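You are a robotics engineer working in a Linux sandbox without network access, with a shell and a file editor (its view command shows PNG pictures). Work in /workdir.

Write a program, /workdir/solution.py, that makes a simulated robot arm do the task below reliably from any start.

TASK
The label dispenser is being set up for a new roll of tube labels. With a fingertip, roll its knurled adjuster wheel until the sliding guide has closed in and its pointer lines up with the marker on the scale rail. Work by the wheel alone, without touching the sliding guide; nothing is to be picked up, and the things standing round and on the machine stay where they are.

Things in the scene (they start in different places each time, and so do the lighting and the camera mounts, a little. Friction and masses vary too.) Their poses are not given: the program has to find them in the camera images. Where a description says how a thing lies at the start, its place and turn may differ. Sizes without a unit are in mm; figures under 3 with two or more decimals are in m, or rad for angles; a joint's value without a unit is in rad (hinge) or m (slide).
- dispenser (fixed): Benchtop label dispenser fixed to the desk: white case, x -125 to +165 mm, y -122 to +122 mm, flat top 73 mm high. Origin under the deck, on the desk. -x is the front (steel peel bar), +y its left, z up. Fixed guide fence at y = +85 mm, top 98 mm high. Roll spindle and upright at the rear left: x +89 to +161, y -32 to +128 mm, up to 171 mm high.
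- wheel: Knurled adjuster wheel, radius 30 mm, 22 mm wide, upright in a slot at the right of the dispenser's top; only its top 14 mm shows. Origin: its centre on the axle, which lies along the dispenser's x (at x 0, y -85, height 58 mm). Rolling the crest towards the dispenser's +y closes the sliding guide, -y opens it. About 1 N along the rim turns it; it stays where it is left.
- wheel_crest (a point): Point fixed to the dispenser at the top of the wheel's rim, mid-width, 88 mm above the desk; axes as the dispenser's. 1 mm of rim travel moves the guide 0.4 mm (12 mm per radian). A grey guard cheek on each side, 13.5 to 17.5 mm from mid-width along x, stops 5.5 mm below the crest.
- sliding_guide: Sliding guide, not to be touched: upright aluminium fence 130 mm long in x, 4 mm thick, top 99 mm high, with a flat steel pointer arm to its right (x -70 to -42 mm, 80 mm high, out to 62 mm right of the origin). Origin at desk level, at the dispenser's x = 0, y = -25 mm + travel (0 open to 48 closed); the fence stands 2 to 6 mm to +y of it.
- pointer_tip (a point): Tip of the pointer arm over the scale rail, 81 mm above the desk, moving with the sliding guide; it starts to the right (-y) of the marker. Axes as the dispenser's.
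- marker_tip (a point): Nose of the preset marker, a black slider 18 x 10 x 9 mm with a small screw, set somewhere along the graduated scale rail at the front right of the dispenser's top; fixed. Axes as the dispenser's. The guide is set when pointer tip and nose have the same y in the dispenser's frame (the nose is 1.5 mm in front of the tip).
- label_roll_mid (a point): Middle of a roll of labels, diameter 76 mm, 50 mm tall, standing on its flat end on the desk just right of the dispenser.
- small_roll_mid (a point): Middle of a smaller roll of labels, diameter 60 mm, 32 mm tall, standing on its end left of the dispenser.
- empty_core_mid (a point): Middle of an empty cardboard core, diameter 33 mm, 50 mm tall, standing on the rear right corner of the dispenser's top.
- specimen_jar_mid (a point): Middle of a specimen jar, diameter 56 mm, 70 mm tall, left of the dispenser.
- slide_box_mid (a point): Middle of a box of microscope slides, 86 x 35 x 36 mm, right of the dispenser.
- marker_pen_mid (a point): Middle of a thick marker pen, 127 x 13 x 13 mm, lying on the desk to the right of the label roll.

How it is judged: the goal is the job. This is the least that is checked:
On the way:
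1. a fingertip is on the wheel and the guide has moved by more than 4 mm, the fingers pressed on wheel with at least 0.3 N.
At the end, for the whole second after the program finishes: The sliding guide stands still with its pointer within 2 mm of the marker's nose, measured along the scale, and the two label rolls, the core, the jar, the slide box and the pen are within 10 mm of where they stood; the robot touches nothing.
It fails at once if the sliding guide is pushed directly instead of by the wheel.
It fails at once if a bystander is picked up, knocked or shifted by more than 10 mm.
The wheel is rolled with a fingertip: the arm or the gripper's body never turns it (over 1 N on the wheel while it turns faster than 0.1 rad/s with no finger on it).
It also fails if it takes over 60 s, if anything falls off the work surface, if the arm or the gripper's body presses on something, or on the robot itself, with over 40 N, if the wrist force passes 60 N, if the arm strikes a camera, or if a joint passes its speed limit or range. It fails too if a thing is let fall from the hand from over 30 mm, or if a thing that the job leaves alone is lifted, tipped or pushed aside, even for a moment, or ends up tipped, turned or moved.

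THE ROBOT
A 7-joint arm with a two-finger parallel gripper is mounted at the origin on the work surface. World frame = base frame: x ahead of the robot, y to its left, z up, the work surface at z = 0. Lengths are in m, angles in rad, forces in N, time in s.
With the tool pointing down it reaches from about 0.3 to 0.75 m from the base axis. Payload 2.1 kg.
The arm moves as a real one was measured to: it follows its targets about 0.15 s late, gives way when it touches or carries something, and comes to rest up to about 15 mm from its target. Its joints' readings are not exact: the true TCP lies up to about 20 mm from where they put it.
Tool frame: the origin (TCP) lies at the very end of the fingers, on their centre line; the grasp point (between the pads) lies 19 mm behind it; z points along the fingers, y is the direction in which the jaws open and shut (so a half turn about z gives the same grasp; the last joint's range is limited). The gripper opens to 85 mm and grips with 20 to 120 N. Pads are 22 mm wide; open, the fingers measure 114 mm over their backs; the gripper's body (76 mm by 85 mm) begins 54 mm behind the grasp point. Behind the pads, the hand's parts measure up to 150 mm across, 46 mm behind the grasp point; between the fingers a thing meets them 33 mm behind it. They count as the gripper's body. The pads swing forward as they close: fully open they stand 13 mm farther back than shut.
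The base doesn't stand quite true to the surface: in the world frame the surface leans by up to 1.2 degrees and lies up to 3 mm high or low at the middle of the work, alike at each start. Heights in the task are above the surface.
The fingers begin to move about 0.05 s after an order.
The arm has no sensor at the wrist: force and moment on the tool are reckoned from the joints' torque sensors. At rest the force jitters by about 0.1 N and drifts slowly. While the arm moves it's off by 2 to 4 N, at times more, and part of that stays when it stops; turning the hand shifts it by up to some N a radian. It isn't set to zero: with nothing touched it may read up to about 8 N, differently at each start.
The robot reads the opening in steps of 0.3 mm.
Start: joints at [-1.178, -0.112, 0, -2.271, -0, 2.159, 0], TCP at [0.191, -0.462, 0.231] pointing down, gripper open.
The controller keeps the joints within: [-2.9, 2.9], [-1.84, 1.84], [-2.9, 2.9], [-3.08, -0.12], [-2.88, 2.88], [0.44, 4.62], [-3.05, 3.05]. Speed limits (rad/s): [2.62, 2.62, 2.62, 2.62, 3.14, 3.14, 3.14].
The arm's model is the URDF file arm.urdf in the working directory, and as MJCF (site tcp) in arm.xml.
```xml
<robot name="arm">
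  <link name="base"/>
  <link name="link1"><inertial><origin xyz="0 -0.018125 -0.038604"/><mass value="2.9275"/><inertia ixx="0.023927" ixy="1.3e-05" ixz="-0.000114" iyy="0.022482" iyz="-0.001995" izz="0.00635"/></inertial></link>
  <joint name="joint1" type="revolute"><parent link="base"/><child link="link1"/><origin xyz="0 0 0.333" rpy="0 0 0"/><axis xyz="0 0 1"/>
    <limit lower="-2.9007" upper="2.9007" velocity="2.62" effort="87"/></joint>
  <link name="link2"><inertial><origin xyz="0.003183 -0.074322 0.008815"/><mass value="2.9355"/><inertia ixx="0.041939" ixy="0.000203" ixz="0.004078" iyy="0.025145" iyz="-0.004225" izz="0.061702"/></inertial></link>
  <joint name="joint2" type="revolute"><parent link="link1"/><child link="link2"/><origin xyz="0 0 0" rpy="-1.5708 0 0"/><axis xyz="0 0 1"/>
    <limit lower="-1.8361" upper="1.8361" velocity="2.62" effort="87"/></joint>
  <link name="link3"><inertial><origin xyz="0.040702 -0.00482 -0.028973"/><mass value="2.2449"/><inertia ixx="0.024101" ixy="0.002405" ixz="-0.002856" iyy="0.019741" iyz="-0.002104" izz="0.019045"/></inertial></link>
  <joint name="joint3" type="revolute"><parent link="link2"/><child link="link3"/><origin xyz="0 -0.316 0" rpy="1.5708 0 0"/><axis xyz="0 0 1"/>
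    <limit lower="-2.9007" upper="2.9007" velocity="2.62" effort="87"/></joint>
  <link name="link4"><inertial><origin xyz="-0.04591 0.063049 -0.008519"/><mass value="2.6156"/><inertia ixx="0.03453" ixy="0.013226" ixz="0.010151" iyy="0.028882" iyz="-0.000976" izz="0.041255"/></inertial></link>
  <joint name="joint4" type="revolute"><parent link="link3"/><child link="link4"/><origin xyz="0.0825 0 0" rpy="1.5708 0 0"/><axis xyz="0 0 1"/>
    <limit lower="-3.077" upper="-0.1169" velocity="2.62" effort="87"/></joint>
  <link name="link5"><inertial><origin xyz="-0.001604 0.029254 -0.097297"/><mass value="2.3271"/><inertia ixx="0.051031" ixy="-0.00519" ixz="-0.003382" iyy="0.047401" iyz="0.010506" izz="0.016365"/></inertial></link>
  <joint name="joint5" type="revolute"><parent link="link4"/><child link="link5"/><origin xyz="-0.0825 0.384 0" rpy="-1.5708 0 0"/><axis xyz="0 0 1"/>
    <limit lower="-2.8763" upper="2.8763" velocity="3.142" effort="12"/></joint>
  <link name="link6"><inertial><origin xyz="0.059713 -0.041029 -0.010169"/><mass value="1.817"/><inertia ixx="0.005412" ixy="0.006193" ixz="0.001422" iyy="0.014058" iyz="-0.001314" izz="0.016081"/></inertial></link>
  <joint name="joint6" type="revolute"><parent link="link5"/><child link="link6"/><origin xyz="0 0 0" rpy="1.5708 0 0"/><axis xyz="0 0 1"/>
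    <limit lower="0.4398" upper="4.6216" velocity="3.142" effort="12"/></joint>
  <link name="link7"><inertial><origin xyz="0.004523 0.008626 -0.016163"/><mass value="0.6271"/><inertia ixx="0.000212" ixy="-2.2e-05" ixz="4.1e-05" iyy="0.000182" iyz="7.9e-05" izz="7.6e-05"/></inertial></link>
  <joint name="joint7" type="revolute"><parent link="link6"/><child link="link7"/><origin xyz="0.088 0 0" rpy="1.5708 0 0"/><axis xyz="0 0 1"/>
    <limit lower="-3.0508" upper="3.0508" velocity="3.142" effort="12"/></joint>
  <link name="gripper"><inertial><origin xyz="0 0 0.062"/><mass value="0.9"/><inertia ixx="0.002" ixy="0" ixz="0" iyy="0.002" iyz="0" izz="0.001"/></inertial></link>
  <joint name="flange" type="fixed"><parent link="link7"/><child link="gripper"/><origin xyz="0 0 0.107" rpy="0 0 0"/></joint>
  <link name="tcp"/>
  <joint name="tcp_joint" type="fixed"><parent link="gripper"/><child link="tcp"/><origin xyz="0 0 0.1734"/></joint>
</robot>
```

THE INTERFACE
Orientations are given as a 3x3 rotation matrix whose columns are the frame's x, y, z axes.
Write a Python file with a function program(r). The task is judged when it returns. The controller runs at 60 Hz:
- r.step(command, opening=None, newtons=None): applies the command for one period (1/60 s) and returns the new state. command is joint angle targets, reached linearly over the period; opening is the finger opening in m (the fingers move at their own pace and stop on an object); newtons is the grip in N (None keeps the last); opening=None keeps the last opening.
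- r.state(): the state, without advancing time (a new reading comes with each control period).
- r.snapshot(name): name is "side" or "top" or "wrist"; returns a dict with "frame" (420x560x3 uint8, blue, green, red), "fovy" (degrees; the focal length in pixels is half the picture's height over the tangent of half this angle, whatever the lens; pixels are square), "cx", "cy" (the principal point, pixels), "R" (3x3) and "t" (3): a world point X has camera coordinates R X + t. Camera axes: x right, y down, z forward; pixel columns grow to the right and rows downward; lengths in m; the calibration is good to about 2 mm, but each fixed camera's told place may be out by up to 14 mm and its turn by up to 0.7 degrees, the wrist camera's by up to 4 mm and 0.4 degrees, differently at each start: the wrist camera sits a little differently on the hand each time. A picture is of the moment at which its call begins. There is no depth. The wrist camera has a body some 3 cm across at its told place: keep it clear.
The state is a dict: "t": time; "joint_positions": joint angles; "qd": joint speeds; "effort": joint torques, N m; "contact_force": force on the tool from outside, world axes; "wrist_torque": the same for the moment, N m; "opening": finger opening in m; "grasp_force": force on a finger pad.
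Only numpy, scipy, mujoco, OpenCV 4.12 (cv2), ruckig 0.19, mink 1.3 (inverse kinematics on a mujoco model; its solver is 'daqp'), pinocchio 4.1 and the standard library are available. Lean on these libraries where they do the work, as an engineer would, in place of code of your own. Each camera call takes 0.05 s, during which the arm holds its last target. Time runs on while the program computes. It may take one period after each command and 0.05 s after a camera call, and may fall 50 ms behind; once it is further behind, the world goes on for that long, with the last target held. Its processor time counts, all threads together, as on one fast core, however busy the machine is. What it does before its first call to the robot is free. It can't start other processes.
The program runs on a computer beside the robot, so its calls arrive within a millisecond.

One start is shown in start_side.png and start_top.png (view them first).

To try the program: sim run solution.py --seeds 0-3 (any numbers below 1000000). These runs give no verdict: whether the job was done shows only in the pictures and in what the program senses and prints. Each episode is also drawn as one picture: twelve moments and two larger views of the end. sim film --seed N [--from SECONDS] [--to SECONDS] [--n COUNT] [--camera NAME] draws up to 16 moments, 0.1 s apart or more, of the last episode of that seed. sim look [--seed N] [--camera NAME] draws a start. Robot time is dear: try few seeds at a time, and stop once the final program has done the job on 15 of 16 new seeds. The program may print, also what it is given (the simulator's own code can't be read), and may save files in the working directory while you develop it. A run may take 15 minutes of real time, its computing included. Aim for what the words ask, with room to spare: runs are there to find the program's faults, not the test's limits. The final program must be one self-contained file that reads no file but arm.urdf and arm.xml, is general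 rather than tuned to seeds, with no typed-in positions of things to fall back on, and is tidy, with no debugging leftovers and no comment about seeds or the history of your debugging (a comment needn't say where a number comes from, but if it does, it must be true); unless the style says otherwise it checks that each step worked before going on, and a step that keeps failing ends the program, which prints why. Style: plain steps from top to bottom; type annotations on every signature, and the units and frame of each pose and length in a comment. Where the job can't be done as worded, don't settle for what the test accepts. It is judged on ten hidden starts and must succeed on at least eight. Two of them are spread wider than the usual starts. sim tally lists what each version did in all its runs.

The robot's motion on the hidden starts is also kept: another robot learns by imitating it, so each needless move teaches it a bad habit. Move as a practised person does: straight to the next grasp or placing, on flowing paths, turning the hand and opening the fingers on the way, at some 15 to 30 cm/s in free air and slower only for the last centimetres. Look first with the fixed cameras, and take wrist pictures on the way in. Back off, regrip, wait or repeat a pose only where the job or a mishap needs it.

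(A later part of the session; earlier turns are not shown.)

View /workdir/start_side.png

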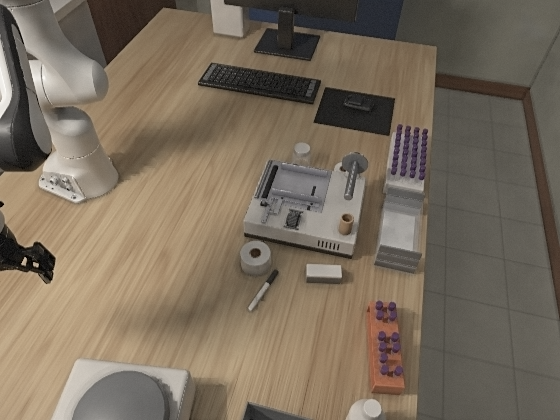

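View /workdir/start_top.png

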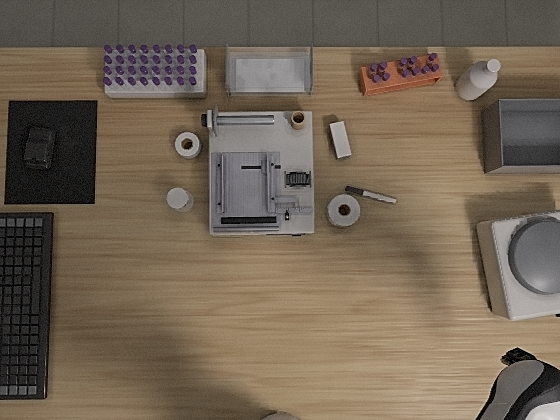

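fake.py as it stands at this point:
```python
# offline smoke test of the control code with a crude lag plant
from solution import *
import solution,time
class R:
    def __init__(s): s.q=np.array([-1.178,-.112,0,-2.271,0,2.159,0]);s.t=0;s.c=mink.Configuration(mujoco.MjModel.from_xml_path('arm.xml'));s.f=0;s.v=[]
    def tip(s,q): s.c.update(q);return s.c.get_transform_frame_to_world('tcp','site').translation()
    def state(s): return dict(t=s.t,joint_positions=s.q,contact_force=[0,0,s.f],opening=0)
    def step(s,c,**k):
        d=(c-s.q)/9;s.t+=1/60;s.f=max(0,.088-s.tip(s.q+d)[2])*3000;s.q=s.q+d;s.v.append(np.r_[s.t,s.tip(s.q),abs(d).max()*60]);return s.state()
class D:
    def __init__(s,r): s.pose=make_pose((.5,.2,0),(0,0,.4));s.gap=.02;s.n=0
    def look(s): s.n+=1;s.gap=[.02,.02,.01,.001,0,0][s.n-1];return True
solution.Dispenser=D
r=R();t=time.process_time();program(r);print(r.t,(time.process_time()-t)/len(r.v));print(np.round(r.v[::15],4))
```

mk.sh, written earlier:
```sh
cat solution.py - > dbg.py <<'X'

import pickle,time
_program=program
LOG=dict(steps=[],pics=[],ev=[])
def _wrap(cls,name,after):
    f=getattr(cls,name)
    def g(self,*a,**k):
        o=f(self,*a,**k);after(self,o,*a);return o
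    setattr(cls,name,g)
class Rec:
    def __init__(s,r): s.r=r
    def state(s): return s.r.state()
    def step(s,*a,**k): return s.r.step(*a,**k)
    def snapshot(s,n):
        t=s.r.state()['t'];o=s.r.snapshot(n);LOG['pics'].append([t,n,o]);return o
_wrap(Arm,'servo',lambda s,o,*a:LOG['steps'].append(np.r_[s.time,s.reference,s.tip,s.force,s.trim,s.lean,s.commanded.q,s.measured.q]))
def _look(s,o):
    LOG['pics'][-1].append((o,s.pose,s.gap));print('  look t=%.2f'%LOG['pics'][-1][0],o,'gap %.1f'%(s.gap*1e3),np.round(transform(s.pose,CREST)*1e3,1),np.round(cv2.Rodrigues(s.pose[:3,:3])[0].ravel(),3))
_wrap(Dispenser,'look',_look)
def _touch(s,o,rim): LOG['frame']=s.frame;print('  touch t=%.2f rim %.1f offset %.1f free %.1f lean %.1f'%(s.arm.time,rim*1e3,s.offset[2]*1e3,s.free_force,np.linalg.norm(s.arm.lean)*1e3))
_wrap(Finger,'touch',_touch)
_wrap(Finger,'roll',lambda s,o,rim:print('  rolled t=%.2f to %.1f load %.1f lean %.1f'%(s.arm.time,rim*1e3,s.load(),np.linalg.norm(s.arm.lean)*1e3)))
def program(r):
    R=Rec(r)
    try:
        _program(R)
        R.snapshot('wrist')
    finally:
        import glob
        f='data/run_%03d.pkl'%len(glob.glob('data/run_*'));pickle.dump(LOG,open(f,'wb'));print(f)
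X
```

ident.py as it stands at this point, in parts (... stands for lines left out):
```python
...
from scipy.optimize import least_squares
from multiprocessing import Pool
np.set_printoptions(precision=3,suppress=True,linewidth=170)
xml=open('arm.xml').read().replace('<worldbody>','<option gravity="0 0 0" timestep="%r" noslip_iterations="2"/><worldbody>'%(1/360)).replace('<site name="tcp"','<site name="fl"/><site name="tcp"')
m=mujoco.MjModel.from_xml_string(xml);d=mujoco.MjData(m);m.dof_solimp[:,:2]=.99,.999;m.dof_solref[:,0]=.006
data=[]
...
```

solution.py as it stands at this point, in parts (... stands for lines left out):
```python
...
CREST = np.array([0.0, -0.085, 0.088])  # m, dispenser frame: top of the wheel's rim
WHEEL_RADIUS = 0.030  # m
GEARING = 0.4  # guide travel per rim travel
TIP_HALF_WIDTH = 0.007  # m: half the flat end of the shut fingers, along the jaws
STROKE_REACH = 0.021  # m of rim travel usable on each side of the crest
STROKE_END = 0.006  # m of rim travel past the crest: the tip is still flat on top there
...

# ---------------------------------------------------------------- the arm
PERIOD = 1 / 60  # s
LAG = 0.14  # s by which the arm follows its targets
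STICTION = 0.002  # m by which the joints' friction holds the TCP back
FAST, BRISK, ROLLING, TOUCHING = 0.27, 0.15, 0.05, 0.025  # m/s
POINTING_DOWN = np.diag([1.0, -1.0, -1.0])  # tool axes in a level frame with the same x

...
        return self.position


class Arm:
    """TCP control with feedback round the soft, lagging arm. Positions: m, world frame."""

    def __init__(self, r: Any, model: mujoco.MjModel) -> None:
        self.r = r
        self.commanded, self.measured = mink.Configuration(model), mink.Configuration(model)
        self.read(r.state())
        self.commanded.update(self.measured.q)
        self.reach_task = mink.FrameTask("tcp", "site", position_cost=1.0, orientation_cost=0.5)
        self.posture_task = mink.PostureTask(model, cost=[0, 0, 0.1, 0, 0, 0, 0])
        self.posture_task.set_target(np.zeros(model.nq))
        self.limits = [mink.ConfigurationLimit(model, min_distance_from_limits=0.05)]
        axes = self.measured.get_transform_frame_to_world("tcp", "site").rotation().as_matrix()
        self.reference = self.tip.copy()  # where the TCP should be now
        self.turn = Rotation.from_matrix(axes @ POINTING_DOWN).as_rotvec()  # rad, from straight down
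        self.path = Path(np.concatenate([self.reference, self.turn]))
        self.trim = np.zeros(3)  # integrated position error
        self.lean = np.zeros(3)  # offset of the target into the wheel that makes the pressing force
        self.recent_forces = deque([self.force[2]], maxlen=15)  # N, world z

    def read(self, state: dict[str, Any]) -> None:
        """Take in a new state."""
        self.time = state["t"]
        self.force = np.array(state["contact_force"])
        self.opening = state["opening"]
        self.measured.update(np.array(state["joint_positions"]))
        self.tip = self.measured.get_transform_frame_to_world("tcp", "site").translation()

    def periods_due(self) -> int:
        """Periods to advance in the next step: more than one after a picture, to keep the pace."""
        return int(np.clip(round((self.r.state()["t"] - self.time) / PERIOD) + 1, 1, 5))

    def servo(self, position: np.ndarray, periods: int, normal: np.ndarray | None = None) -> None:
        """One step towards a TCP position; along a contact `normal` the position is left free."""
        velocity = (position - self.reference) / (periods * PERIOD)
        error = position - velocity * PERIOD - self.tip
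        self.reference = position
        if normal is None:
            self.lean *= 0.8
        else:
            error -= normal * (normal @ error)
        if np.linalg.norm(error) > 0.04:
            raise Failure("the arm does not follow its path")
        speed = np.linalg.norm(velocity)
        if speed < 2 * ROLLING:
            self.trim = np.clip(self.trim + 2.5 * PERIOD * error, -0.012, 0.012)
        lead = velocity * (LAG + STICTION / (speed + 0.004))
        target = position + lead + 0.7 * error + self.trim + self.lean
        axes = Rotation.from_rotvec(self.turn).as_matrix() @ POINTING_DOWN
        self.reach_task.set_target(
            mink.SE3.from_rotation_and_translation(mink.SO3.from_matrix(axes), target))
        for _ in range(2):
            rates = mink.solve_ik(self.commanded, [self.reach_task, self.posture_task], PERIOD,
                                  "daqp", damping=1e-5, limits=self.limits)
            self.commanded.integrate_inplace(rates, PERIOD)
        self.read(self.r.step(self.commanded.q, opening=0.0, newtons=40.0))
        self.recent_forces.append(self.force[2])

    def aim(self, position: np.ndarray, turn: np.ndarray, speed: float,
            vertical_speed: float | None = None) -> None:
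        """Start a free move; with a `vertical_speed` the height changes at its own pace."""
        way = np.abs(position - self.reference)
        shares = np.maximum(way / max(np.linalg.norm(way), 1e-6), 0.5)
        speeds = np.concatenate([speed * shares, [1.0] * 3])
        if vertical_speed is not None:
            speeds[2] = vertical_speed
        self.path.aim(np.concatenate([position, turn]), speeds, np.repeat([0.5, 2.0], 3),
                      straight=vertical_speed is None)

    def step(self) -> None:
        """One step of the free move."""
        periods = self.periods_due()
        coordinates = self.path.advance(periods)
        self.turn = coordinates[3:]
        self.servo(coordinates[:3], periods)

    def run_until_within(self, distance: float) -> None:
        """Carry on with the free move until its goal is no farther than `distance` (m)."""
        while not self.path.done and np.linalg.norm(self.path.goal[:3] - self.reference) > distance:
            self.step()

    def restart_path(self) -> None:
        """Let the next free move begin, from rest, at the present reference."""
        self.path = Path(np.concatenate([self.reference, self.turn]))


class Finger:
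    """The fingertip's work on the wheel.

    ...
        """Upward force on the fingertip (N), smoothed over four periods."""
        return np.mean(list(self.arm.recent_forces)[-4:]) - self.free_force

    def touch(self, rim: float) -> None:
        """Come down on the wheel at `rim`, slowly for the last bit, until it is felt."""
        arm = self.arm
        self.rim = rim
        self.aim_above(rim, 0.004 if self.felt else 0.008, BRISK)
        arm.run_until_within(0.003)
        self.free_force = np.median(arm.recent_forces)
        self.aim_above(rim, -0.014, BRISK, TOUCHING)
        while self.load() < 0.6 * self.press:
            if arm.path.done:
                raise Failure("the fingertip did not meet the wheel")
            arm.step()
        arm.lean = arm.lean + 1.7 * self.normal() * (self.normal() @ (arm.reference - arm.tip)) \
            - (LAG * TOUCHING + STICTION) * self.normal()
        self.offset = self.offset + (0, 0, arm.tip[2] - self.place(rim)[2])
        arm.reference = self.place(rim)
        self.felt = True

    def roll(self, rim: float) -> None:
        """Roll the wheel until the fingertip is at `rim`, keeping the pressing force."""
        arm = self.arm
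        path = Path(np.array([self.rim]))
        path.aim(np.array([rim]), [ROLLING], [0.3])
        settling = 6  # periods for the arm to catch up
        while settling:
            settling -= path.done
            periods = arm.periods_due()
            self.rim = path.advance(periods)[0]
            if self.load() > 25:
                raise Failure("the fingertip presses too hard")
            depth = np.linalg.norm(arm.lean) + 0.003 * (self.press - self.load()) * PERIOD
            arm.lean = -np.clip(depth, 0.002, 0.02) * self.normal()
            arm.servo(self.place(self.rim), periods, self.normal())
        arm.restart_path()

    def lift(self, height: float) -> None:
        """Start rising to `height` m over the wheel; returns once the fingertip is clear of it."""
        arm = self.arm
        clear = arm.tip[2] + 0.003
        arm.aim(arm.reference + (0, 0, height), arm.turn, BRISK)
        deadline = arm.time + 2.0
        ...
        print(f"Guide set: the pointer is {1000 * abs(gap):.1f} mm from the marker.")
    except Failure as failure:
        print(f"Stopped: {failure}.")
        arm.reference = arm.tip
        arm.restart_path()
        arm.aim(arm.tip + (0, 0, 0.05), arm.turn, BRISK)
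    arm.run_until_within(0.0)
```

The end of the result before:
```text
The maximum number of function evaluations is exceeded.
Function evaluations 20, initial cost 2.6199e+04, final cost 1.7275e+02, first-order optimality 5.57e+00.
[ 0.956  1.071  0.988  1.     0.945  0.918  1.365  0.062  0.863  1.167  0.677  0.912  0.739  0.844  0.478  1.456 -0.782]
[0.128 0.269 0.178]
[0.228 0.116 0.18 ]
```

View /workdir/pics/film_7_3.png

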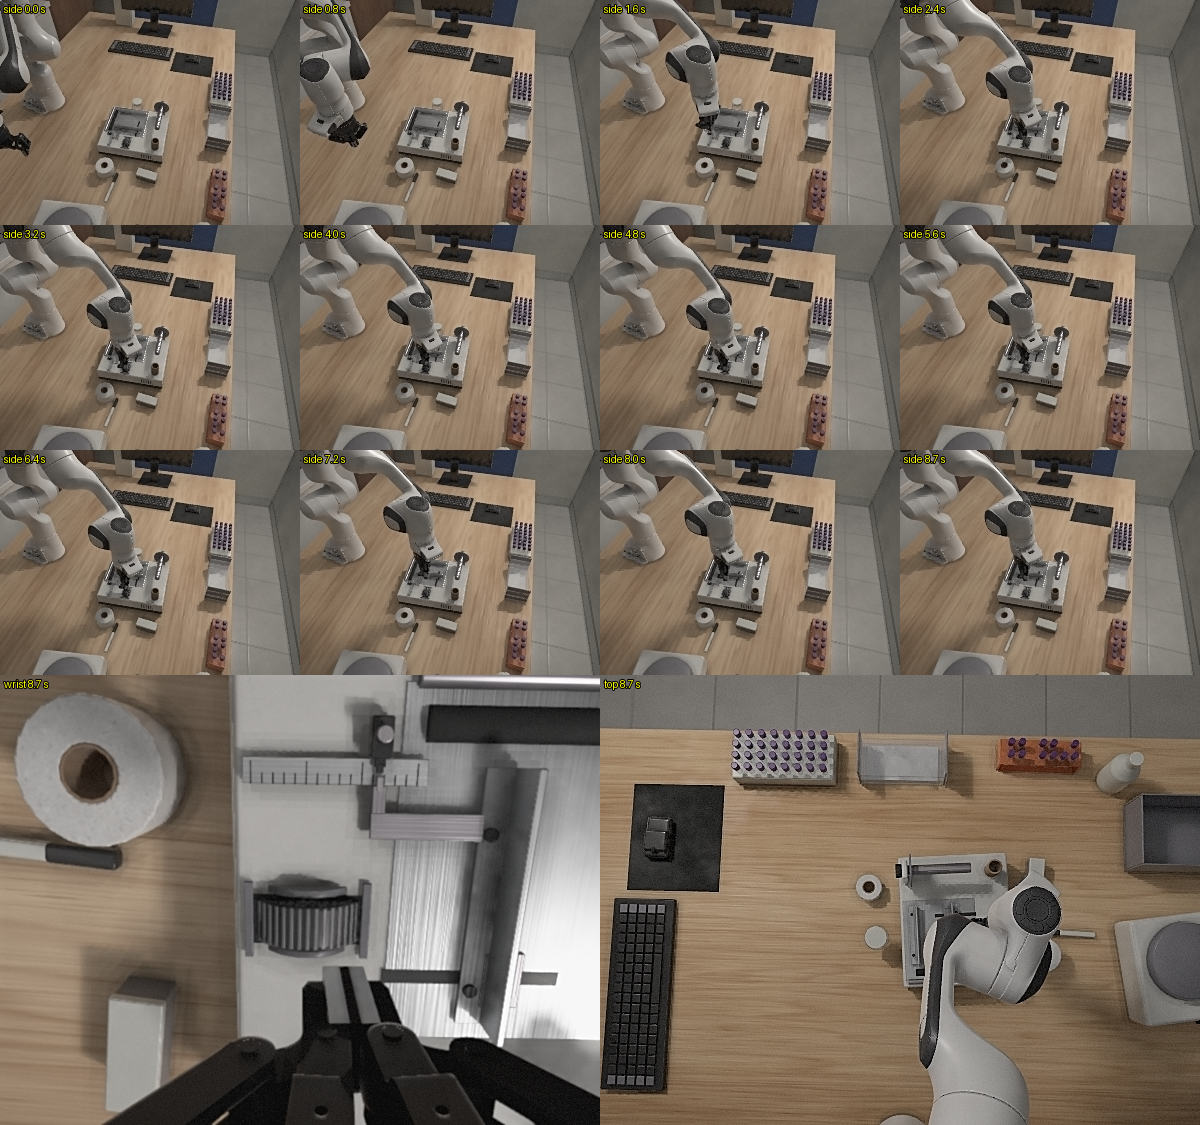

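```bash
cd /workdir; python - <<'E'
s=open('solution.py').read()
a=s.index('LAG = 0.14');b=s.index('FAST, BRISK')
s=s[:a]+'''DELAY = 4  # periods before a target takes effect
# The arm acts as springs and dampers in the joints and at the flange (fitted to its motion).
JOINT_STIFFNESS = np.diag([38.0, 29, 48, 24, 33, 24, 9.6])  # N m/rad
JOINT_DAMPING = np.diag([4.3, 6.4, 5.4, 5.4, 3.2, 2.1, 1.1])  # N m s/rad
FLANGE_STIFFNESS = np.diag([740.0] * 3 + [15.0] * 3)  # N/m, N m/rad
FLANGE_DAMPING = np.diag([35.0] * 3 + [1.8] * 3)  # N s/m, N m s/rad
JOINT_FRICTION = np.array([0.86, 1.17, 0.68, 0.91, 0.74, 0.84, 0.48])  # N m
'''+s[b:]
s=s.replace("0.27, 0.15, 0.05, 0.025","0.27, 0.15, 0.045, 0.025")
a=s.index('class Arm:');b=s.index('    def aim(self, position')
s=s[:a]+'''class Arm:
    """Makes the soft, lagging arm follow a TCP path. Positions in m, forces in N, world frame."""

    def __init__(self, r: Any, model: mujoco.MjModel) -> None:
        self.r = r
        self.planned, self.measured = mink.Configuration(model), mink.Configuration(model)
        self.read(r.state())
        self.planned.update(self.measured.q)
        self.reach_task = mink.FrameTask("tcp", "site", position_cost=1.0, orientation_cost=0.5)
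        self.posture_task = mink.PostureTask(model, cost=[0, 0, 0.1, 0, 0, 0, 0])
        self.posture_task.set_target(np.zeros(model.nq))
        self.limits = [mink.ConfigurationLimit(model, min_distance_from_limits=0.1)]
        axes = self.measured.get_transform_frame_to_world("tcp", "site").rotation().as_matrix()
        self.turn = Rotation.from_matrix(axes @ POINTING_DOWN).as_rotvec()  # rad, from straight down
        self.trim = np.zeros(3)  # force that takes up the lasting position error
        self.push = np.zeros(3)  # force the fingertip is to put on the wheel
        self.recent_forces = deque([self.force[2]], maxlen=15)  # upward force readings
        self.recent_heights = deque([self.tip[2]], maxlen=5)
        self.restart(self.tip)

    def read(self, state: dict[str, Any]) -> None:
        """Take in a new state."""
        self.time = state["t"]
        self.force = np.array(state["contact_force"])
        self.opening = state["opening"]
        self.measured.update(np.array(state["joint_positions"]))
        self.tip = self.measured.get_transform_frame_to_world("tcp", "site").translation()

    def restart(self, position: np.ndarray) -> None:
        """Plan onwards from rest at a TCP position."""
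        self.plan_joints(position)
        self.speeds = np.zeros(7)  # rad/s, as planned
        self.references = deque([position], maxlen=DELAY + 1)  # the oldest is due now
        self.path = Path(np.concatenate([position, self.turn]))

    def plan_joints(self, position: np.ndarray) -> None:
        """Bring the planned joint angles to a TCP position and the present turn of the hand."""
        self.reference = position
        axes = Rotation.from_rotvec(self.turn).as_matrix() @ POINTING_DOWN
        self.reach_task.set_target(
            mink.SE3.from_rotation_and_translation(mink.SO3.from_matrix(axes), position))
        for _ in range(3):
            rates = mink.solve_ik(self.planned, [self.reach_task, self.posture_task], PERIOD,
                                  "daqp", damping=1e-6, limits=self.limits)
            self.planned.integrate_inplace(rates, PERIOD)

    def periods_due(self) -> int:
        """Periods to advance in the next step: more than one after a picture, to keep the pace."""
        return int(np.clip(round((self.r.state()["t"] - self.time) / PERIOD) + 1, 1, 5))

    def servo(self, position: np.ndarray, periods: int, normal: np.ndarray | None = None) -> None:
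        """One step along the path; along a contact `normal` position errors are left alone."""
        error = self.references[0] - self.tip
        if np.linalg.norm(error) > 0.04:
            raise Failure("the arm does not follow its path")
        if normal is None:
            self.push = 0.8 * self.push
        else:
            error -= normal * (normal @ error)
        self.trim = np.clip(self.trim + TRIM_GAIN * PERIOD * np.clip(error, -0.003, 0.003), -8, 8)
        self.references.extend(np.linspace(self.reference, position, periods + 1)[1:])

        before = self.planned.q
        self.plan_joints(position)
        speeds = (self.planned.q - before) / (periods * PERIOD)
        accelerations = (speeds - self.speeds) / (PERIOD * (periods + self.last_periods) / 2)
        self.speeds, self.last_periods = speeds, periods

        # Lead the plan by just the spring stretch that supplies the torque it needs.
        flange = self.planned.get_frame_jacobian("gripper", "body")
        axes = self.planned.get_transform_frame_to_world("tcp", "site").rotation().as_matrix()
        tip = axes @ self.planned.get_frame_jacobian("tcp", "site")[:3]
        torques = (self.planned.get_inertia_matrix() @ accelerations
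                   + (JOINT_DAMPING + flange.T @ FLANGE_DAMPING @ flange) @ speeds
                   + FRICTION_SHARE * JOINT_FRICTION * np.tanh(speeds / 0.015)
                   + tip.T @ (self.trim + self.push))
        lead = np.linalg.solve(JOINT_STIFFNESS + flange.T @ FLANGE_STIFFNESS @ flange, torques)
        self.read(self.r.step(self.planned.q + lead, opening=0.0, newtons=40.0))
        self.recent_forces.append(self.force[2])
        self.recent_heights.append(self.tip[2])

'''+s[b:]
s=s.replace("        self.speeds = np.zeros(7)  # rad/s, as planned\n","        self.speeds = np.zeros(7)  # rad/s, as planned\n        self.last_periods = 1\n")
s=s.replace("FAST, BRISK, ROLLING, TOUCHING =","FRICTION_SHARE = 0.9  # of the friction that is made up for in advance\nTRIM_GAIN = 2000.0  # N per m s of position error\nFAST, BRISK, ROLLING, TOUCHING =")
a=s.index('    def restart_path');b=s.index('class Finger')
s=s[:a].rstrip()+'\n\n\n'+s[b:]
a=s.index('    def touch(');b=s.index('    def lift(')
s=s[:a]+'''    def touch(self, rim: float) -> None:
        """Come down on the wheel at `rim`, slowly for the last bit, until it is felt."""
        arm = self.arm
        self.rim = rim
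        self.aim_above(rim, 0.004 if self.felt else 0.008, BRISK)
        arm.run_until_within(0.002)
        self.free_force = np.median(arm.recent_forces)
        self.aim_above(rim, -0.014, BRISK, TOUCHING)
        while self.load() < 2.5 or np.ptp(arm.recent_heights) > 0.001:  # until loaded and stopped
            if arm.path.done:
                raise Failure("the fingertip did not meet the wheel")
            arm.step()
        self.offset = self.offset + (0, 0, arm.tip[2] - self.place(rim)[2])
        self.felt = True
        arm.restart(self.place(rim))
        arm.push = -self.press * self.normal()

    def roll(self, rim: float) -> None:
        """Roll the wheel until the fingertip is at `rim`, keeping the pressing force."""
        arm = self.arm
        path = Path(np.array([self.rim]))
        path.aim(np.array([rim]), [ROLLING], [0.25])
        drag = np.sign(rim - self.rim) * WHEEL_DRAG
        settling = DELAY + 3  # periods for the arm to catch up
        while settling:
            settling -= path.done
            periods = arm.periods_due()
            self.rim = path.advance(periods)[0]
            if self.load() > 25:
                raise Failure("the fingertip presses too hard")
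            normal = self.normal()
            press = -normal @ arm.push + 2.5 * PERIOD * (self.press - self.load())
            arm.push = -np.clip(press, 1, 15) * normal
            if not path.done:
                arm.push += drag * np.cross(normal, self.frame[:3, 0])
            arm.servo(self.place(self.rim), periods, normal)
        arm.restart(arm.reference)

'''+s[b:]
s=s.replace("TIP_HALF_WIDTH = 0.007","WHEEL_DRAG = 1.0  # N along the rim\nTIP_HALF_WIDTH = 0.006")
s=s.replace('''        arm.reference = arm.tip
        arm.restart_path()
''','''        arm.restart(arm.tip)
''')
open('solution.py','w').write(s)
E
sed -i 's/s.trim,s.lean,s.commanded.q/s.trim*1e-3,s.push*1e-3,s.planned.q/; s/s.arm.lean)\*1e3/s.arm.push)/g; s/np.r_\[s.time,s.reference/np.r_[s.time,s.references[0]/' mk.sh; sed -i "s/'lean'/'push'/" show.py
cat > fake.py <<'E'
# offline test of the control code on the fitted arm model with a wheel
import sys,numpy as np,mujoco,solution,ident
from solution import *
np.set_printoptions(precision=1,suppress=True,linewidth=170,floatmode='fixed')
class R:
    def __init__(s,seed):
        g=s.g=np.random.default_rng(seed);s.W=make_pose((g.uniform(.42,.66),g.uniform(-.15,.25),0),(0,0,g.uniform(-.6,.6)));c=transform(s.W,CREST-[0,0,.03]);ax=s.W[:3,0]
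        x=ident.xml.replace('<site name="fl"/>','<site name="fl"/><geom type="box" size=".011 .0065 .02" pos="0 0 .1534" friction=".7" solref=".008 1"/>').replace('</worldbody>','<body pos="%f %f %f" zaxis="%f %f %f"><joint axis="0 0 -1" frictionloss="%f" armature=".0002" damping=".002"/><geom type="cylinder" size=".03 .011" friction=".7" solref=".008 1"/></body></worldbody>'%(*c,*ax,g.uniform(.02,.04))).replace('noslip','cone="elliptic" noslip')
        s.m=mujoco.MjModel.from_xml_string(x);s.d=mujoco.MjData(s.m);s.p=np.load('plant.npy');s.m.dof_frictionloss[:7]=s.p[8:15]*g.uniform(.8,1.2,7);s.m.dof_solimp[:,:2]=.99,.999;s.m.dof_solref[:,0]=.006
        s.c=s.d.qpos[:7]=np.array([-1.178,-.112,0,-2.271,0,2.159,0]);s.q=deque([s.c]*25);s.t=0;s.gap=g.uniform(.012,.036);s.f=np.zeros(3);s.n=np.zeros(3);s.err=g.uniform(-.004,.004,3);s.log=[];s.looks=0;mujoco.mj_forward(s.m,s.d)
    def state(s): return dict(t=s.t,joint_positions=s.d.qpos[:7].copy(),contact_force=s.f+s.n+2,opening=0)
    def true(s): return s.gap-.012*s.d.qpos[7]
    def step(s,c,**k):
        F=[]
        for i in range(6):
            s.q.append(s.c+(c-s.c)*(i+1)/6);s.d.qfrc_applied[:7]=ident.torque(s.p,s.d,s.q.popleft(),s.m)+np.r_[0,s.p[15],0,s.p[16],0,0,0];mujoco.mj_step(s.m,s.d);mujoco.mj_rnePostConstraint(s.m,s.d);F.append(s.d.cfrc_ext[8,3:].copy())
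        s.f=np.mean(F,0);s.n=.8*s.n+s.g.normal(0,.55,3);s.c=c;s.t+=1/60
        loc=lambda p:((p-s.W[:3,3])@s.W[:3,:3]-CREST)*1e3
        s.log.append(np.r_[s.t,loc(s.arm.references[0]-s.err),loc(s.d.site_xpos[1]),s.f@s.W[:3,:3],s.true()*1e3,s.arm.trim]);return s.state()
class D:
    def __init__(s,r): s.r=r;s.pose=r.W.copy();s.pose[:3,3]+=r.g.uniform(-.015,.015,3)
    def look(s):
        r=s.r;s.gap=r.true()+r.g.normal(0,.00015);s.pose=r.W.copy();s.pose[:3,3]+=r.err;r.looks+=1
        for _ in range(3): r.step(r.c)
        return True
solution.Dispenser=D
i0=Arm.__init__
def init(s,r,m): i0(s,r,m);r.arm=s
Arm.__init__=init
if __name__=='__main__':
  for a in sys.argv[2:]: k,v=a.split('=');setattr(solution,k,float(v))
  solution.print=lambda *a:print(*a,end=' ')
  for seed in eval(sys.argv[1]):
    r=R(seed);program(r);L=np.array(r.log);c=L[:,9]>.1;n=L[:,6]<15
    print(seed,'t %.1f gap0 %.1f end %.2f looks %d touches %d Fmax %.1f Fmean %.1f'%(r.t,r.gap*1e3,r.true()*1e3,r.looks,(np.diff(np.convolve(c,np.ones(15))>0).sum()+1)//2,np.convolve(L[:,9],[.33]*3).max(),L[c,9].mean()),'err',abs(L[n,1:3]+(r.err@r.W[:3,:3])[:2]*1e3-L[n,4:6]).max(0),'y',L[n,5].min().round(1),L[n,5].max().round(1),'back %.1f'%(np.clip(np.diff(L[:,10]),0,9).sum()))
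  if len(eval(sys.argv[1]))==1:
    for l in L[::4]: print('%.2f'%l[0],l[1:4]+(r.err@r.W[:3,:3])*1e3,l[4:7],l[7:10],l[10:11],l[11:])
E
python fake.py [1]; python fake.py 'range(12)'
```

```text
Guide set: the pointer is 0.8 mm from the marker. 1 t 10.9 gap0 24.9 end -0.58 looks 6 touches 3 Fmax 14.8 Fmean 4.4 err [3.3 3.5] y -19.9 21.0 back 0.1
0.02 [ -33.3 -690.4  143.4] [ -33.3 -690.4  143.4] [0.0 0.0 0.0] [24.9] [0.0 0.0 0.0]
0.08 [ -33.3 -690.4  143.4] [ -33.4 -690.4  143.2] [0.0 0.0 0.0] [24.9] [ 0.0 -0.0  0.0]
0.15 [ -33.3 -690.0  143.4] [ -33.5 -690.2  142.9] [0.0 0.0 0.0] [24.9] [ 0.0 -0.0  0.0]
0.22 [ -33.2 -687.9  143.3] [ -33.6 -688.6  141.9] [0.0 0.0 0.0] [24.9] [0.1 0.0 0.2]
0.28 [ -32.9 -683.4  143.0] [ -32.9 -684.6  140.5] [0.0 0.0 0.0] [24.9] [0.1 0.1 0.4]
0.35 [ -32.6 -676.3  142.6] [ -31.8 -678.0  139.4] [0.0 0.0 0.0] [24.9] [0.2 0.2 0.8]
0.42 [ -32.0 -666.8  142.1] [ -30.6 -668.6  138.7] [0.0 0.0 0.0] [24.9] [0.1 0.5 1.2]
0.48 [ -31.4 -654.8  141.5] [ -29.5 -656.6  138.4] [0.0 0.0 0.0] [24.9] [-0.0  0.7  1.6]
0.55 [ -30.6 -640.2  140.7] [ -28.6 -641.9  138.3] [0.0 0.0 0.0] [24.9] [-0.2  1.0  2.0]
0.62 [ -29.7 -623.4  139.7] [ -27.7 -624.7  138.2] [0.0 0.0 0.0] [24.9] [-0.4  1.2  2.2]
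0.68 [ -28.7 -605.6  138.8] [ -27.0 -606.2  137.9] [0.0 0.0 0.0] [24.9] [-0.6  1.3  2.4]
0.75 [ -27.7 -587.6  137.8] [ -26.4 -587.8  137.3] [0.0 0.0 0.0] [24.9] [-0.8  1.4  2.5]
0.82 [ -26.7 -569.7  136.8] [ -26.0 -569.7  136.4] [0.0 0.0 0.0] [24.9] [-1.0  1.4  2.6]
0.88 [ -25.7 -551.7  135.8] [ -25.5 -551.8  135.4] [0.0 0.0 0.0] [24.9] [-1.1  1.3  2.6]
0.95 [ -24.8 -533.8  134.9] [ -24.9 -533.9  134.3] [0.0 0.0 0.0] [24.9] [-1.1  1.2  2.7]
1.02 [ -23.8 -515.9  133.9] [ -24.2 -516.1  133.2] [0.0 0.0 0.0] [24.9] [-1.1  1.1  2.8]
1.08 [ -22.8 -497.9  132.9] [ -23.2 -498.3  132.2] [0.0 0.0 0.0] [24.9] [-1.1  1.1  2.9]
1.15 [ -21.8 -480.0  131.9] [ -22.2 -480.4  131.2] [0.0 0.0 0.0] [24.9] [-1.1  1.0  3.0]
1.22 [ -20.8 -462.0  130.9] [ -21.1 -462.4  130.3] [0.0 0.0 0.0] [24.9] [-1.1  0.9  3.1]
1.28 [ -19.9 -444.1  130.0] [ -20.0 -444.5  129.5] [0.0 0.0 0.0] [24.9] [-1.1  0.9  3.2]
1.35 [ -18.9 -426.1  129.0] [ -18.7 -426.7  128.7] [0.0 0.0 0.0] [24.9] [-1.1  0.9  3.2]
1.42 [ -17.9 -408.2  128.0] [ -17.3 -408.8  127.7] [0.0 0.0 0.0] [24.9] [-1.1  0.9  3.3]
1.48 [ -16.9 -390.2  127.0] [ -16.1 -390.9  126.7] [0.0 0.0 0.0] [24.9] [-1.2  0.9  3.3]
1.55 [ -15.9 -372.3  126.0] [ -15.0 -372.9  125.6] [0.0 0.0 0.0] [24.9] [-1.4  0.9  3.4]
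1.62 [ -15.0 -354.3  125.1] [ -14.2 -355.0  124.8] [0.0 0.0 0.0] [24.9] [-1.5  1.0  3.4]
1.68 [ -14.0 -336.4  124.1] [ -13.5 -337.0  123.8] [0.0 0.0 0.0] [24.9] [-1.6  1.0  3.5]
1.75 [ -13.0 -318.4  123.1] [ -12.8 -319.0  122.7] [0.0 0.0 0.0] [24.9] [-1.6  1.0  3.5]
1.82 [ -12.0 -300.5  122.1] [ -12.0 -301.1  121.7] [0.0 0.0 0.0] [24.9] [-1.6  1.0  3.6]
1.88 [ -11.0 -282.6  121.1] [ -11.1 -283.2  120.8] [0.0 0.0 0.0] [24.9] [-1.6  0.9  3.6]
1.95 [ -10.1 -264.6  120.2] [ -10.1 -265.2  120.0] [0.0 0.0 0.0] [24.9] [-1.6  0.9  3.6]
2.02 [  -9.1 -246.7  119.2] [  -9.1 -247.3  119.1] [0.0 0.0 0.0] [24.9] [-1.7  0.9  3.7]
2.08 [  -8.1 -228.7  118.2] [  -8.0 -229.3  118.2] [0.0 0.0 0.0] [24.9] [-1.7  0.9  3.7]
2.15 [  -7.1 -210.8  117.2] [  -7.0 -211.3  117.3] [0.0 0.0 0.0] [24.9] [-1.7  0.9  3.7]
2.22 [  -6.1 -192.8  116.2] [  -6.1 -193.4  116.4] [0.0 0.0 0.0] [24.9] [-1.7  0.9  3.7]
2.28 [  -5.2 -174.9  115.3] [  -5.1 -175.4  115.5] [0.0 0.0 0.0] [24.9] [-1.7  0.9  3.6]
2.35 [  -4.2 -156.9  114.3] [  -4.2 -157.5  114.6] [0.0 0.0 0.0] [24.9] [-1.8  0.8  3.6]
2.42 [  -3.2 -139.0  113.3] [  -3.3 -139.6  113.7] [0.0 0.0 0.0] [24.9] [-1.8  0.8  3.6]
2.48 [  -2.2 -121.0  112.3] [  -2.4 -121.7  112.7] [0.0 0.0 0.0] [24.9] [-1.8  0.8  3.5]
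2.55 [  -1.2 -103.1  111.3] [  -1.6 -103.8  111.9] [0.0 0.0 0.0] [24.9] [-1.7  0.8  3.5]
2.62 [ -0.3 -85.3 110.4] [ -0.6 -85.9 111.0] [0.0 0.0 0.0] [24.9] [-1.7  0.8  3.4]
2.68 [  0.6 -68.8 109.5] [  0.4 -69.0 110.1] [0.0 0.0 0.0] [24.9] [-1.7  0.7  3.3]
2.75 [  1.0 -61.3 109.1] [  0.9 -54.5 109.2] [0.0 0.0 0.0] [24.9] [-1.7  0.7  3.3]
2.82 [  2.0 -43.2 108.0] [  1.3 -42.9 108.4] [0.0 0.0 0.0] [24.9] [-1.7  0.6  3.2]
2.88 [  2.0 -33.9 106.9] [  1.7 -34.8 107.4] [0.0 0.0 0.0] [24.9] [-1.6  0.6  3.2]
2.95 [  1.0 -27.8 104.1] [  1.0 -28.5 105.2] [0.0 0.0 0.0] [24.9] [-1.5  0.6  3.1]
3.02 [ -0.3 -24.3  99.2] [ -0.6 -24.2 100.5] [0.0 0.0 0.0] [24.9] [-1.5  0.7  3.0]
3.08 [ -1.0 -22.7  92.0] [ -1.7 -22.1  93.3] [0.0 0.0 0.0] [24.9] [-1.5  0.6  2.8]
3.15 [ -1.2 -22.3  83.0] [ -2.1 -21.6  83.8] [0.0 0.0 0.0] [24.9] [-1.4  0.4  2.7]
3.22 [ -1.2 -21.9  73.4] [ -2.1 -21.6  73.5] [0.0 0.0 0.0] [24.9] [-1.3  0.3  2.7]
3.28 [ -1.3 -21.6  63.8] [ -2.0 -21.5  63.4] [0.0 0.0 0.0] [24.9] [-1.2  0.2  2.8]
3.35 [ -1.4 -21.3  54.2] [ -1.7 -21.3  53.7] [0.0 0.0 0.0] [24.9] [-1.2  0.2  2.9]
3.42 [ -1.5 -21.0  44.6] [ -1.5 -21.0  44.2] [0.0 0.0 0.0] [24.9] [-1.2  0.2  3.0]
3.48 [ -1.6 -20.9  42.2] [ -1.3 -20.8  34.8] [0.0 0.0 0.0] [24.9] [-1.2  0.2  3.0]
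3.55 [ -1.7 -20.4  25.5] [ -1.2 -20.5  25.7] [0.0 0.0 0.0] [24.9] [-1.2  0.2  3.1]
3.62 [ -1.8 -20.1  16.8] [ -1.1 -20.1  17.8] [0.0 0.0 0.0] [24.9] [-1.3  0.3  3.1]
3.68 [ -1.9 -19.8  10.1] [ -1.4 -19.8  10.8] [0.0 0.0 0.0] [24.9] [-1.4  0.3  3.0]
3.75 [ -2.0 -19.5   5.6] [ -1.9 -19.6   5.7] [0.0 0.0 0.0] [24.9] [-1.4  0.3  3.0]
3.82 [ -2.1 -19.1   3.4] [ -2.2 -19.2   3.0] [0.0 0.0 0.0] [24.9] [-1.4  0.3  3.0]
3.88 [ -2.2 -18.8   3.0] [ -2.5 -18.9   2.3] [0.0 0.0 0.0] [24.9] [-1.4  0.3  3.1]
3.95 [ -2.2 -18.8   3.3] [ -2.4 -18.8   2.5] [0.0 0.0 0.0] [24.9] [-1.3  0.3  3.2]
4.02 [ -2.2 -18.8   3.2] [ -2.4 -18.8   2.5] [0.0 0.0 0.0] [24.9] [-1.3  0.3  3.3]
4.08 [ -2.2 -18.8   2.0] [ -2.4 -18.8   1.9] [0.0 0.0 0.0] [24.9] [-1.3  0.3  3.3]
4.15 [ -2.2 -18.8   0.3] [ -2.2 -18.6   0.5] [0.0 0.0 0.0] [24.9] [-1.3  0.3  3.4]
4.22 [ -2.2 -18.8  -1.3] [ -2.0 -18.5  -1.0] [0.0 0.0 0.0] [24.9] [-1.3  0.2  3.3]
4.28 [ -2.2 -18.8  -3.0] [ -2.0 -18.4  -2.5] [-2.8 -5.6 14.3] [24.9] [-1.4  0.2  3.3]
4.35 [ -2.2 -18.8  -2.5] [ -2.0 -18.5  -2.5] [-2.9 -4.2  9.8] [25.0] [-1.4  0.2  3.2]
4.42 [ -2.2 -18.8  -2.5] [ -2.0 -18.5  -2.5] [-0.5 -3.7  6.3] [25.0] [-1.4  0.2  3.2]
4.48 [ -2.2 -18.6  -2.4] [ -2.0 -18.5  -2.5] [-0.0 -3.2  4.1] [24.9] [-1.5  0.2  3.2]
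4.55 [ -2.2 -17.5  -1.8] [ -2.0 -17.9  -2.2] [ 0.5 -0.8  0.7] [24.8] [-1.5  0.2  3.2]
4.62 [ -2.2 -15.4  -0.9] [ -2.4 -15.7  -1.5] [ 0.8 -1.1  1.2] [24.7] [-1.5  0.2  3.2]
4.68 [ -2.2 -12.7   0.0] [ -2.7 -12.5  -0.6] [ 1.5 -1.8  1.4] [24.2] [-1.4  0.2  3.2]
4.75 [-2.2 -9.8  0.7] [-2.8 -9.5 -0.2] [ 0.7 -1.4  1.9] [23.5] [-1.4  0.2  3.2]
4.82 [-2.2 -6.8  1.1] [-2.8 -6.9  0.0] [ 0.5 -1.4  3.1] [22.4] [-1.3  0.1  3.2]
4.88 [-2.2 -3.8  1.2] [-2.8 -4.4  0.0] [ 0.2 -1.4  4.1] [21.4] [-1.3  0.1  3.2]
4.95 [-2.2 -0.8  1.2] [-2.8 -1.8  0.0] [ 0.4 -1.4  3.6] [20.4] [-1.2  0.1  3.2]
5.02 [-2.2  2.2  1.2] [-2.8  0.9  0.0] [ 0.4 -1.4  3.4] [19.3] [-1.0  0.2  3.2]
5.08 [-2.2  5.2  1.2] [-2.8  3.9  0.0] [ 0.3 -1.4  3.4] [18.1] [-0.9  0.3  3.2]
5.15 [-2.2  8.0  1.2] [-2.8  6.9  0.0] [ 0.4 -1.3  3.3] [16.9] [-0.8  0.4  3.2]
5.22 [-2.2 10.2  1.0] [-2.8  9.5 -0.2] [-0.1 -0.8  3.0] [15.9] [-0.7  0.5  3.2]
5.28 [-2.2 11.3  0.9] [-2.8 11.1 -0.4] [-0.0 -0.7  3.5] [15.4] [-0.6  0.5  3.2]
5.35 [-2.2 11.6  0.9] [-2.8 11.3 -0.4] [0.5 0.1 1.5] [15.3] [-0.5  0.4  3.2]
5.42 [-2.2 11.6  0.9] [-2.8 11.3 -0.4] [0.3 0.4 2.1] [15.3] [-0.4  0.4  3.2]
5.48 [-2.2 11.6  0.9] [-2.8 11.3 -0.4] [0.1 0.5 3.1] [15.3] [-0.4  0.4  3.2]
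5.55 [-2.2 11.6  1.0] [-2.8 11.3 -0.4] [0.1 0.5 3.2] [15.3] [-0.3  0.4  3.4]
5.62 [-2.2 11.6  1.9] [-2.8 11.3 -0.3] [0.0 0.0 0.0] [15.3] [-0.2  0.4  3.6]
5.68 [-2.2 11.6  4.6] [-2.7 11.4  1.6] [0.0 0.0 0.0] [15.3] [-0.1  0.4  3.9]
5.75 [-2.2 11.6  8.0] [-2.0 12.0  5.8] [0.0 0.0 0.0] [15.3] [-0.1  0.4  4.3]
5.82 [-2.2 11.5 11.0] [-1.3 12.7 10.6] [0.0 0.0 0.0] [15.3] [-0.2  0.4  4.5]
5.88 [-2.7 10.2 12.6] [-1.3 12.4 14.0] [0.0 0.0 0.0] [15.3] [-0.4  0.2  4.4]
5.95 [-3.1  6.8 12.4] [-1.8  9.7 15.0] [0.0 0.0 0.0] [15.3] [-0.7  0.0  4.1]
6.02 [-2.8  1.6 11.8] [-1.8  4.1 14.2] [0.0 0.0 0.0] [15.3] [-1.0 -0.2  3.8]
6.08 [-2.1 -4.6 11.1] [-1.3 -3.0 12.8] [0.0 0.0 0.0] [15.3] [-1.2 -0.4  3.5]
6.15 [ -1.4 -10.6  10.4] [ -0.9 -10.2  11.2] [0.0 0.0 0.0] [15.3] [-1.4 -0.5  3.3]
6.22 [ -1.3 -15.3   9.6] [ -1.0 -15.9   9.6] [0.0 0.0 0.0] [15.3] [-1.4 -0.4  3.3]
6.28 [ -1.3 -17.8   7.9] [ -1.4 -18.8   7.8] [0.0 0.0 0.0] [15.3] [-1.4 -0.3  3.3]
6.35 [ -1.4 -18.5   5.3] [ -1.7 -19.4   5.2] [0.0 0.0 0.0] [15.3] [-1.3 -0.2  3.3]
6.42 [ -1.7 -18.6   2.9] [ -1.8 -19.4   2.6] [0.0 0.0 0.0] [15.3] [-1.2 -0.1  3.4]
6.48 [ -2.1 -18.8   1.5] [ -2.0 -19.5   1.1] [0.0 0.0 0.0] [15.3] [-1.2 -0.0  3.4]
6.55 [ -2.2 -18.8   0.9] [ -1.9 -19.5   0.9] [0.0 0.0 0.0] [15.3] [-1.1  0.1  3.5]
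6.62 [ -2.2 -18.8  -0.2] [ -1.8 -19.4   0.5] [0.0 0.0 0.0] [15.3] [-1.1  0.2  3.4]
6.68 [ -2.2 -18.8  -1.9] [ -1.6 -19.2  -0.9] [0.0 0.0 0.0] [15.3] [-1.2  0.2  3.3]
6.75 [ -2.2 -18.8  -3.5] [ -1.5 -19.1  -2.7] [0.0 0.0 0.0] [15.3] [-1.2  0.3  3.2]
6.82 [ -2.2 -18.8  -2.8] [ -1.5 -19.3  -2.8] [-2.1 -4.8 10.0] [15.4] [-1.3  0.4  3.1]
6.88 [ -2.2 -18.8  -2.8] [ -1.5 -19.3  -2.8] [-1.1 -4.6  9.2] [15.4] [-1.4  0.5  3.1]
6.95 [ -2.2 -18.7  -2.8] [ -1.5 -19.2  -2.8] [-0.2 -4.1  5.6] [15.4] [-1.4  0.6  3.2]
7.02 [ -2.2 -17.9  -2.3] [ -1.5 -18.6  -2.5] [ 0.4 -0.7  0.6] [15.2] [-1.5  0.7  3.2]
7.08 [ -2.2 -16.0  -1.5] [ -2.0 -16.2  -1.6] [ 1.0 -1.3  1.5] [15.1] [-1.5  0.8  3.2]
7.15 [ -2.2 -13.4  -0.5] [ -2.8 -12.6  -0.6] [0.0 0.0 0.0] [14.9] [-1.5  0.7  3.2]
7.22 [ -2.2 -10.5   0.2] [-3.4 -8.9 -0.1] [ 1.2 -1.4  2.3] [14.6] [-1.5  0.5  3.2]
7.28 [-2.2 -7.6  0.7] [-3.6 -6.1  0.0] [ 0.0 -1.4  3.2] [14.1] [-1.4  0.2  3.2]
7.35 [-2.2 -4.6  0.8] [-3.6 -4.0  0.0] [-0.4 -1.4  4.1] [13.3] [-1.3 -0.0  3.2]
7.42 [-2.2 -1.6  0.8] [-3.6 -2.1  0.0] [-0.4 -1.4  3.8] [12.6] [-1.1 -0.1  3.2]
7.48 [-2.2  1.4  0.8] [-3.6 -0.0  0.0] [-0.5 -1.4  3.7] [11.7] [-0.9 -0.1  3.2]
7.55 [-2.2  4.4  0.8] [-3.6  2.6  0.0] [-0.5 -1.4  3.6] [10.7] [-0.7  0.0  3.2]
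7.62 [-2.2  7.4  0.8] [-3.6  5.6  0.0] [-0.6 -1.4  3.5] [9.4] [-0.4  0.2  3.2]
7.68 [-2.2 10.4  0.7] [-3.6  8.9 -0.1] [-0.8 -1.2  3.6] [8.1] [-0.2  0.3  3.1]
7.75 [-2.2 13.4  0.3] [-3.6 12.3 -0.6] [-1.1 -0.7  4.3] [6.8] [0.0 0.3 3.1]
7.82 [-2.2 16.0 -0.4] [-3.6 15.3 -1.3] [-1.3 -0.1  5.3] [5.6] [0.2 0.3 3.1]
7.88 [-2.2 17.7 -0.9] [-3.6 17.4 -2.0] [-1.5  0.5  5.0] [4.8] [0.4 0.2 3.1]
7.95 [-2.2 18.4 -1.2] [-3.6 18.2 -2.4] [-1.8  0.9  5.4] [4.4] [0.6 0.1 3.1]
8.02 [-2.2 18.5 -1.2] [-3.6 18.2 -2.4] [-1.1  1.7  4.3] [4.4] [ 0.7 -0.0  3.1]
8.08 [-2.2 18.5 -1.2] [-3.6 18.2 -2.4] [-1.4  2.1  4.9] [4.4] [ 0.9 -0.1  3.1]
8.15 [-2.2 18.5 -1.2] [-3.6 18.2 -2.4] [-1.6  2.2  5.3] [4.4] [ 0.9 -0.1  3.1]
8.22 [-2.2 18.5 -1.0] [-3.6 18.2 -2.4] [-1.7  2.1  5.0] [4.4] [ 1.1 -0.2  3.3]
8.28 [-2.2 18.5  0.3] [-3.4 18.2 -2.1] [0.0 0.0 0.0] [4.4] [ 1.3 -0.2  3.5]
8.35 [-2.2 18.5  3.3] [-2.3 18.8  0.5] [0.0 0.0 0.0] [4.4] [ 1.4 -0.2  3.9]
8.42 [-2.2 18.5  6.7] [-0.9 20.1  5.1] [0.0 0.0 0.0] [4.4] [ 1.3 -0.3  4.2]
8.48 [-2.3 18.2  9.5] [ 0.2 21.0  9.8] [0.0 0.0 0.0] [4.4] [ 1.0 -0.5  4.3]
8.55 [-2.8 16.5 10.7] [ 0.4 19.9 12.6] [0.0 0.0 0.0] [4.4] [ 0.6 -0.7  4.1]
8.62 [-2.8 12.7 11.0] [ 0.5 15.9 13.5] [0.0 0.0 0.0] [4.4] [ 0.2 -0.9  3.8]
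8.68 [-2.3  7.8 11.1] [ 1.0  9.9 13.4] [0.0 0.0 0.0] [4.4] [-0.2 -1.0  3.5]
8.75 [-1.7  2.8 11.3] [ 1.2  3.5 12.8] [0.0 0.0 0.0] [4.4] [-0.6 -1.0  3.2]
8.82 [-1.2 -1.1 11.1] [ 0.9 -1.5 11.9] [0.0 0.0 0.0] [4.4] [-0.9 -0.9  3.1]
8.88 [-1.0 -2.9  9.6] [ 0.4 -3.9 10.0] [0.0 0.0 0.0] [4.4] [-1.1 -0.7  3.0]
8.95 [-1.3 -3.4  7.4] [-0.6 -4.6  7.3] [0.0 0.0 0.0] [4.4] [-1.2 -0.5  3.0]
9.02 [-1.8 -3.6  5.5] [-1.3 -4.9  4.9] [0.0 0.0 0.0] [4.4] [-1.2 -0.3  3.0]
9.08 [-2.2 -3.8  4.4] [-1.8 -5.1  3.7] [0.0 0.0 0.0] [4.4] [-1.2 -0.1  3.1]
9.15 [-2.2 -3.8  3.1] [-1.7 -5.0  2.9] [0.0 0.0 0.0] [4.4] [-1.1  0.1  3.2]
9.22 [-2.2 -3.8  1.4] [-1.5 -4.8  1.6] [0.0 0.0 0.0] [4.4] [-1.2  0.2  3.2]
9.28 [-2.2 -3.8 -0.3] [-1.3 -4.6  0.0] [0.0 0.0 0.0] [4.4] [-1.2  0.4  3.2]
9.35 [-2.2 -3.8  0.0] [-1.3 -4.4  0.0] [-1.1 -1.3  5.1] [4.3] [-1.3  0.5  3.1]
9.42 [-2.2 -3.8  0.0] [-1.3 -4.4  0.0] [ 2.0 -0.6  3.3] [4.3] [-1.3  0.6  3.1]
9.48 [-2.2 -3.5  0.0] [-1.3 -4.3  0.0] [ 2.0 -1.3  4.0] [4.3] [-1.4  0.8  3.1]
9.55 [-2.2 -2.3  0.0] [-1.3 -3.4  0.0] [ 1.3 -1.5  5.0] [3.9] [-1.4  0.9  3.1]
9.62 [-2.2 -0.2  0.0] [-1.3 -0.9  0.0] [ 1.9 -1.5  5.3] [2.9] [-1.5  1.1  3.1]
9.68 [-2.2  2.4  0.0] [-1.3  2.3  0.0] [ 2.0 -1.4  5.4] [1.6] [-1.6  1.2  3.1]
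9.75 [-2.2  4.7  0.0] [-1.3  5.3  0.0] [ 1.9 -1.4  5.7] [0.4] [-1.7  1.2  3.1]
9.82 [-2.2  6.2  0.0] [-1.4  7.3  0.0] [ 1.6 -1.2  5.8] [-0.3] [-1.9  1.1  3.1]
9.88 [-2.2  6.8  0.0] [-1.4  7.9  0.0] [ 1.8 -0.5  4.7] [-0.6] [-2.0  1.0  3.1]
9.95 [-2.2  6.9  0.0] [-1.4  8.0  0.0] [ 1.4 -0.0  4.3] [-0.6] [-2.2  0.9  3.1]
10.02 [-2.2  6.9  0.0] [-1.4  8.0  0.0] [1.4 0.2 4.4] [-0.6] [-2.3  0.9  3.1]
10.08 [-2.2  6.9  0.0] [-1.4  8.0  0.0] [1.4 0.2 4.5] [-0.6] [-2.4  0.8  3.1]
10.15 [-2.2  6.9  0.4] [-1.4  8.0  0.0] [1.5 0.4 3.3] [-0.6] [-2.6  0.8  3.2]
10.22 [-2.2  6.9  2.2] [-2.6  6.9  0.3] [0.0 0.0 0.0] [-0.6] [-2.7  0.7  3.3]
10.28 [-2.2  6.9  6.3] [-3.9  5.7  2.9] [0.0 0.0 0.0] [-0.6] [-2.5  0.7  3.6]
10.35 [-2.2  6.9 12.5] [-4.3  5.3  9.0] [0.0 0.0 0.0] [-0.6] [-2.4  0.7  3.7]
10.42 [-2.2  6.9 20.9] [-4.1  5.5 17.7] [0.0 0.0 0.0] [-0.6] [-2.1  0.8  4.1]
10.48 [-2.2  6.9 30.6] [-3.9  5.7 28.1] [0.0 0.0 0.0] [-0.6] [-1.8  0.8  4.5]
10.55 [-2.2  6.9 40.6] [-3.3  6.3 39.8] [0.0 0.0 0.0] [-0.6] [-1.6  0.9  4.7]
10.62 [-2.2  6.9 50.2] [-2.6  6.8 51.3] [0.0 0.0 0.0] [-0.6] [-1.5  0.9  4.6]
10.68 [-2.2  6.9 58.4] [-2.3  7.2 60.8] [0.0 0.0 0.0] [-0.6] [-1.4  0.8  4.3]
10.75 [-2.2  6.9 64.4] [-2.3  7.2 67.3] [0.0 0.0 0.0] [-0.6] [-1.4  0.8  3.9]
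10.82 [-2.2  6.9 68.1] [-2.5  7.0 70.7] [0.0 0.0 0.0] [-0.6] [-1.4  0.8  3.5]
10.88 [-2.2  6.9 69.7] [-2.8  6.8 71.5] [0.0 0.0 0.0] [-0.6] [-1.4  0.7  3.2]
Guide set: the pointer is 0.2 mm from the marker. 0 t 5.7 gap0 12.1 end -0.27 looks 4 touches 1 Fmax 9.6 Fmean 5.6 err [1.0 3.4] y -22.9 8.6 back 0.4
Guide set: the pointer is 0.8 mm from the marker. 1 t 10.9 gap0 24.9 end -0.58 looks 6 touches 3 Fmax 14.8 Fmean 4.4 err [3.3 3.5] y -19.9 21.0 back 0.1
Guide set: the pointer is 0.1 mm from the marker. 2 t 5.9 gap0 15.6 end -0.00 looks 4 touches 1 Fmax 5.6 Fmean 4.3 err [1.4 2.2] y -20.5 19.3 back 0.5
Guide set: the pointer is 0.1 mm from the marker. 3 t 8.1 gap0 24.4 end -0.05 looks 5 touches 2 Fmax 6.7 Fmean 5.0 err [2.5 2.3] y -21.1 12.1 back 0.9
Guide set: the pointer is 0.5 mm from the marker. 4 t 9.0 gap0 23.5 end 0.42 looks 5 touches 2 Fmax 6.0 Fmean 4.8 err [3.3 2.8] y -19.3 10.4 back 0.6
Guide set: the pointer is 0.0 mm from the marker. 5 t 9.8 gap0 17.6 end 0.15 looks 7 touches 2 Fmax 10.1 Fmean 4.5 err [8.4 3.3] y -15.6 19.5 back 1.3
Guide set: the pointer is 0.8 mm from the marker. 6 t 11.9 gap0 32.4 end -0.73 looks 9 touches 3 Fmax 7.9 Fmean 4.5 err [3.3 2.0] y -18.6 18.9 back 0.5
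Guide set: the pointer is 0.2 mm from the marker. 7 t 9.6 gap0 18.7 end 0.30 looks 7 touches 2 Fmax 9.3 Fmean 4.9 err [2.3 1.9] y -17.8 12.1 back 0.3
Guide set: the pointer is 0.1 mm from the marker. 8 t 9.1 gap0 18.2 end -0.16 looks 6 touches 2 Fmax 15.2 Fmean 5.9 err [4.4 4.7] y -20.1 4.6 back 1.3
Guide set: the pointer is 0.4 mm from the marker. 9 t 6.2 gap0 13.6 end -0.06 looks 4 touches 1 Fmax 5.4 Fmean 4.2 err [1.3 2.6] y -18.3 17.1 back 0.5
Guide set: the pointer is 0.3 mm from the marker. 10 t 8.5 gap0 20.1 end 0.26 looks 5 touches 2 Fmax 7.1 Fmean 4.9 err [5.3 2.4] y -19.6 7.4 back 0.6
Guide set: the pointer is 0.1 mm from the marker. 11 t 9.1 gap0 24.3 end 0.04 looks 7 touches 2 Fmax 12.4 Fmean 5.8 err [6.5 2.9] y -23.8 8.6 back 2.0
```

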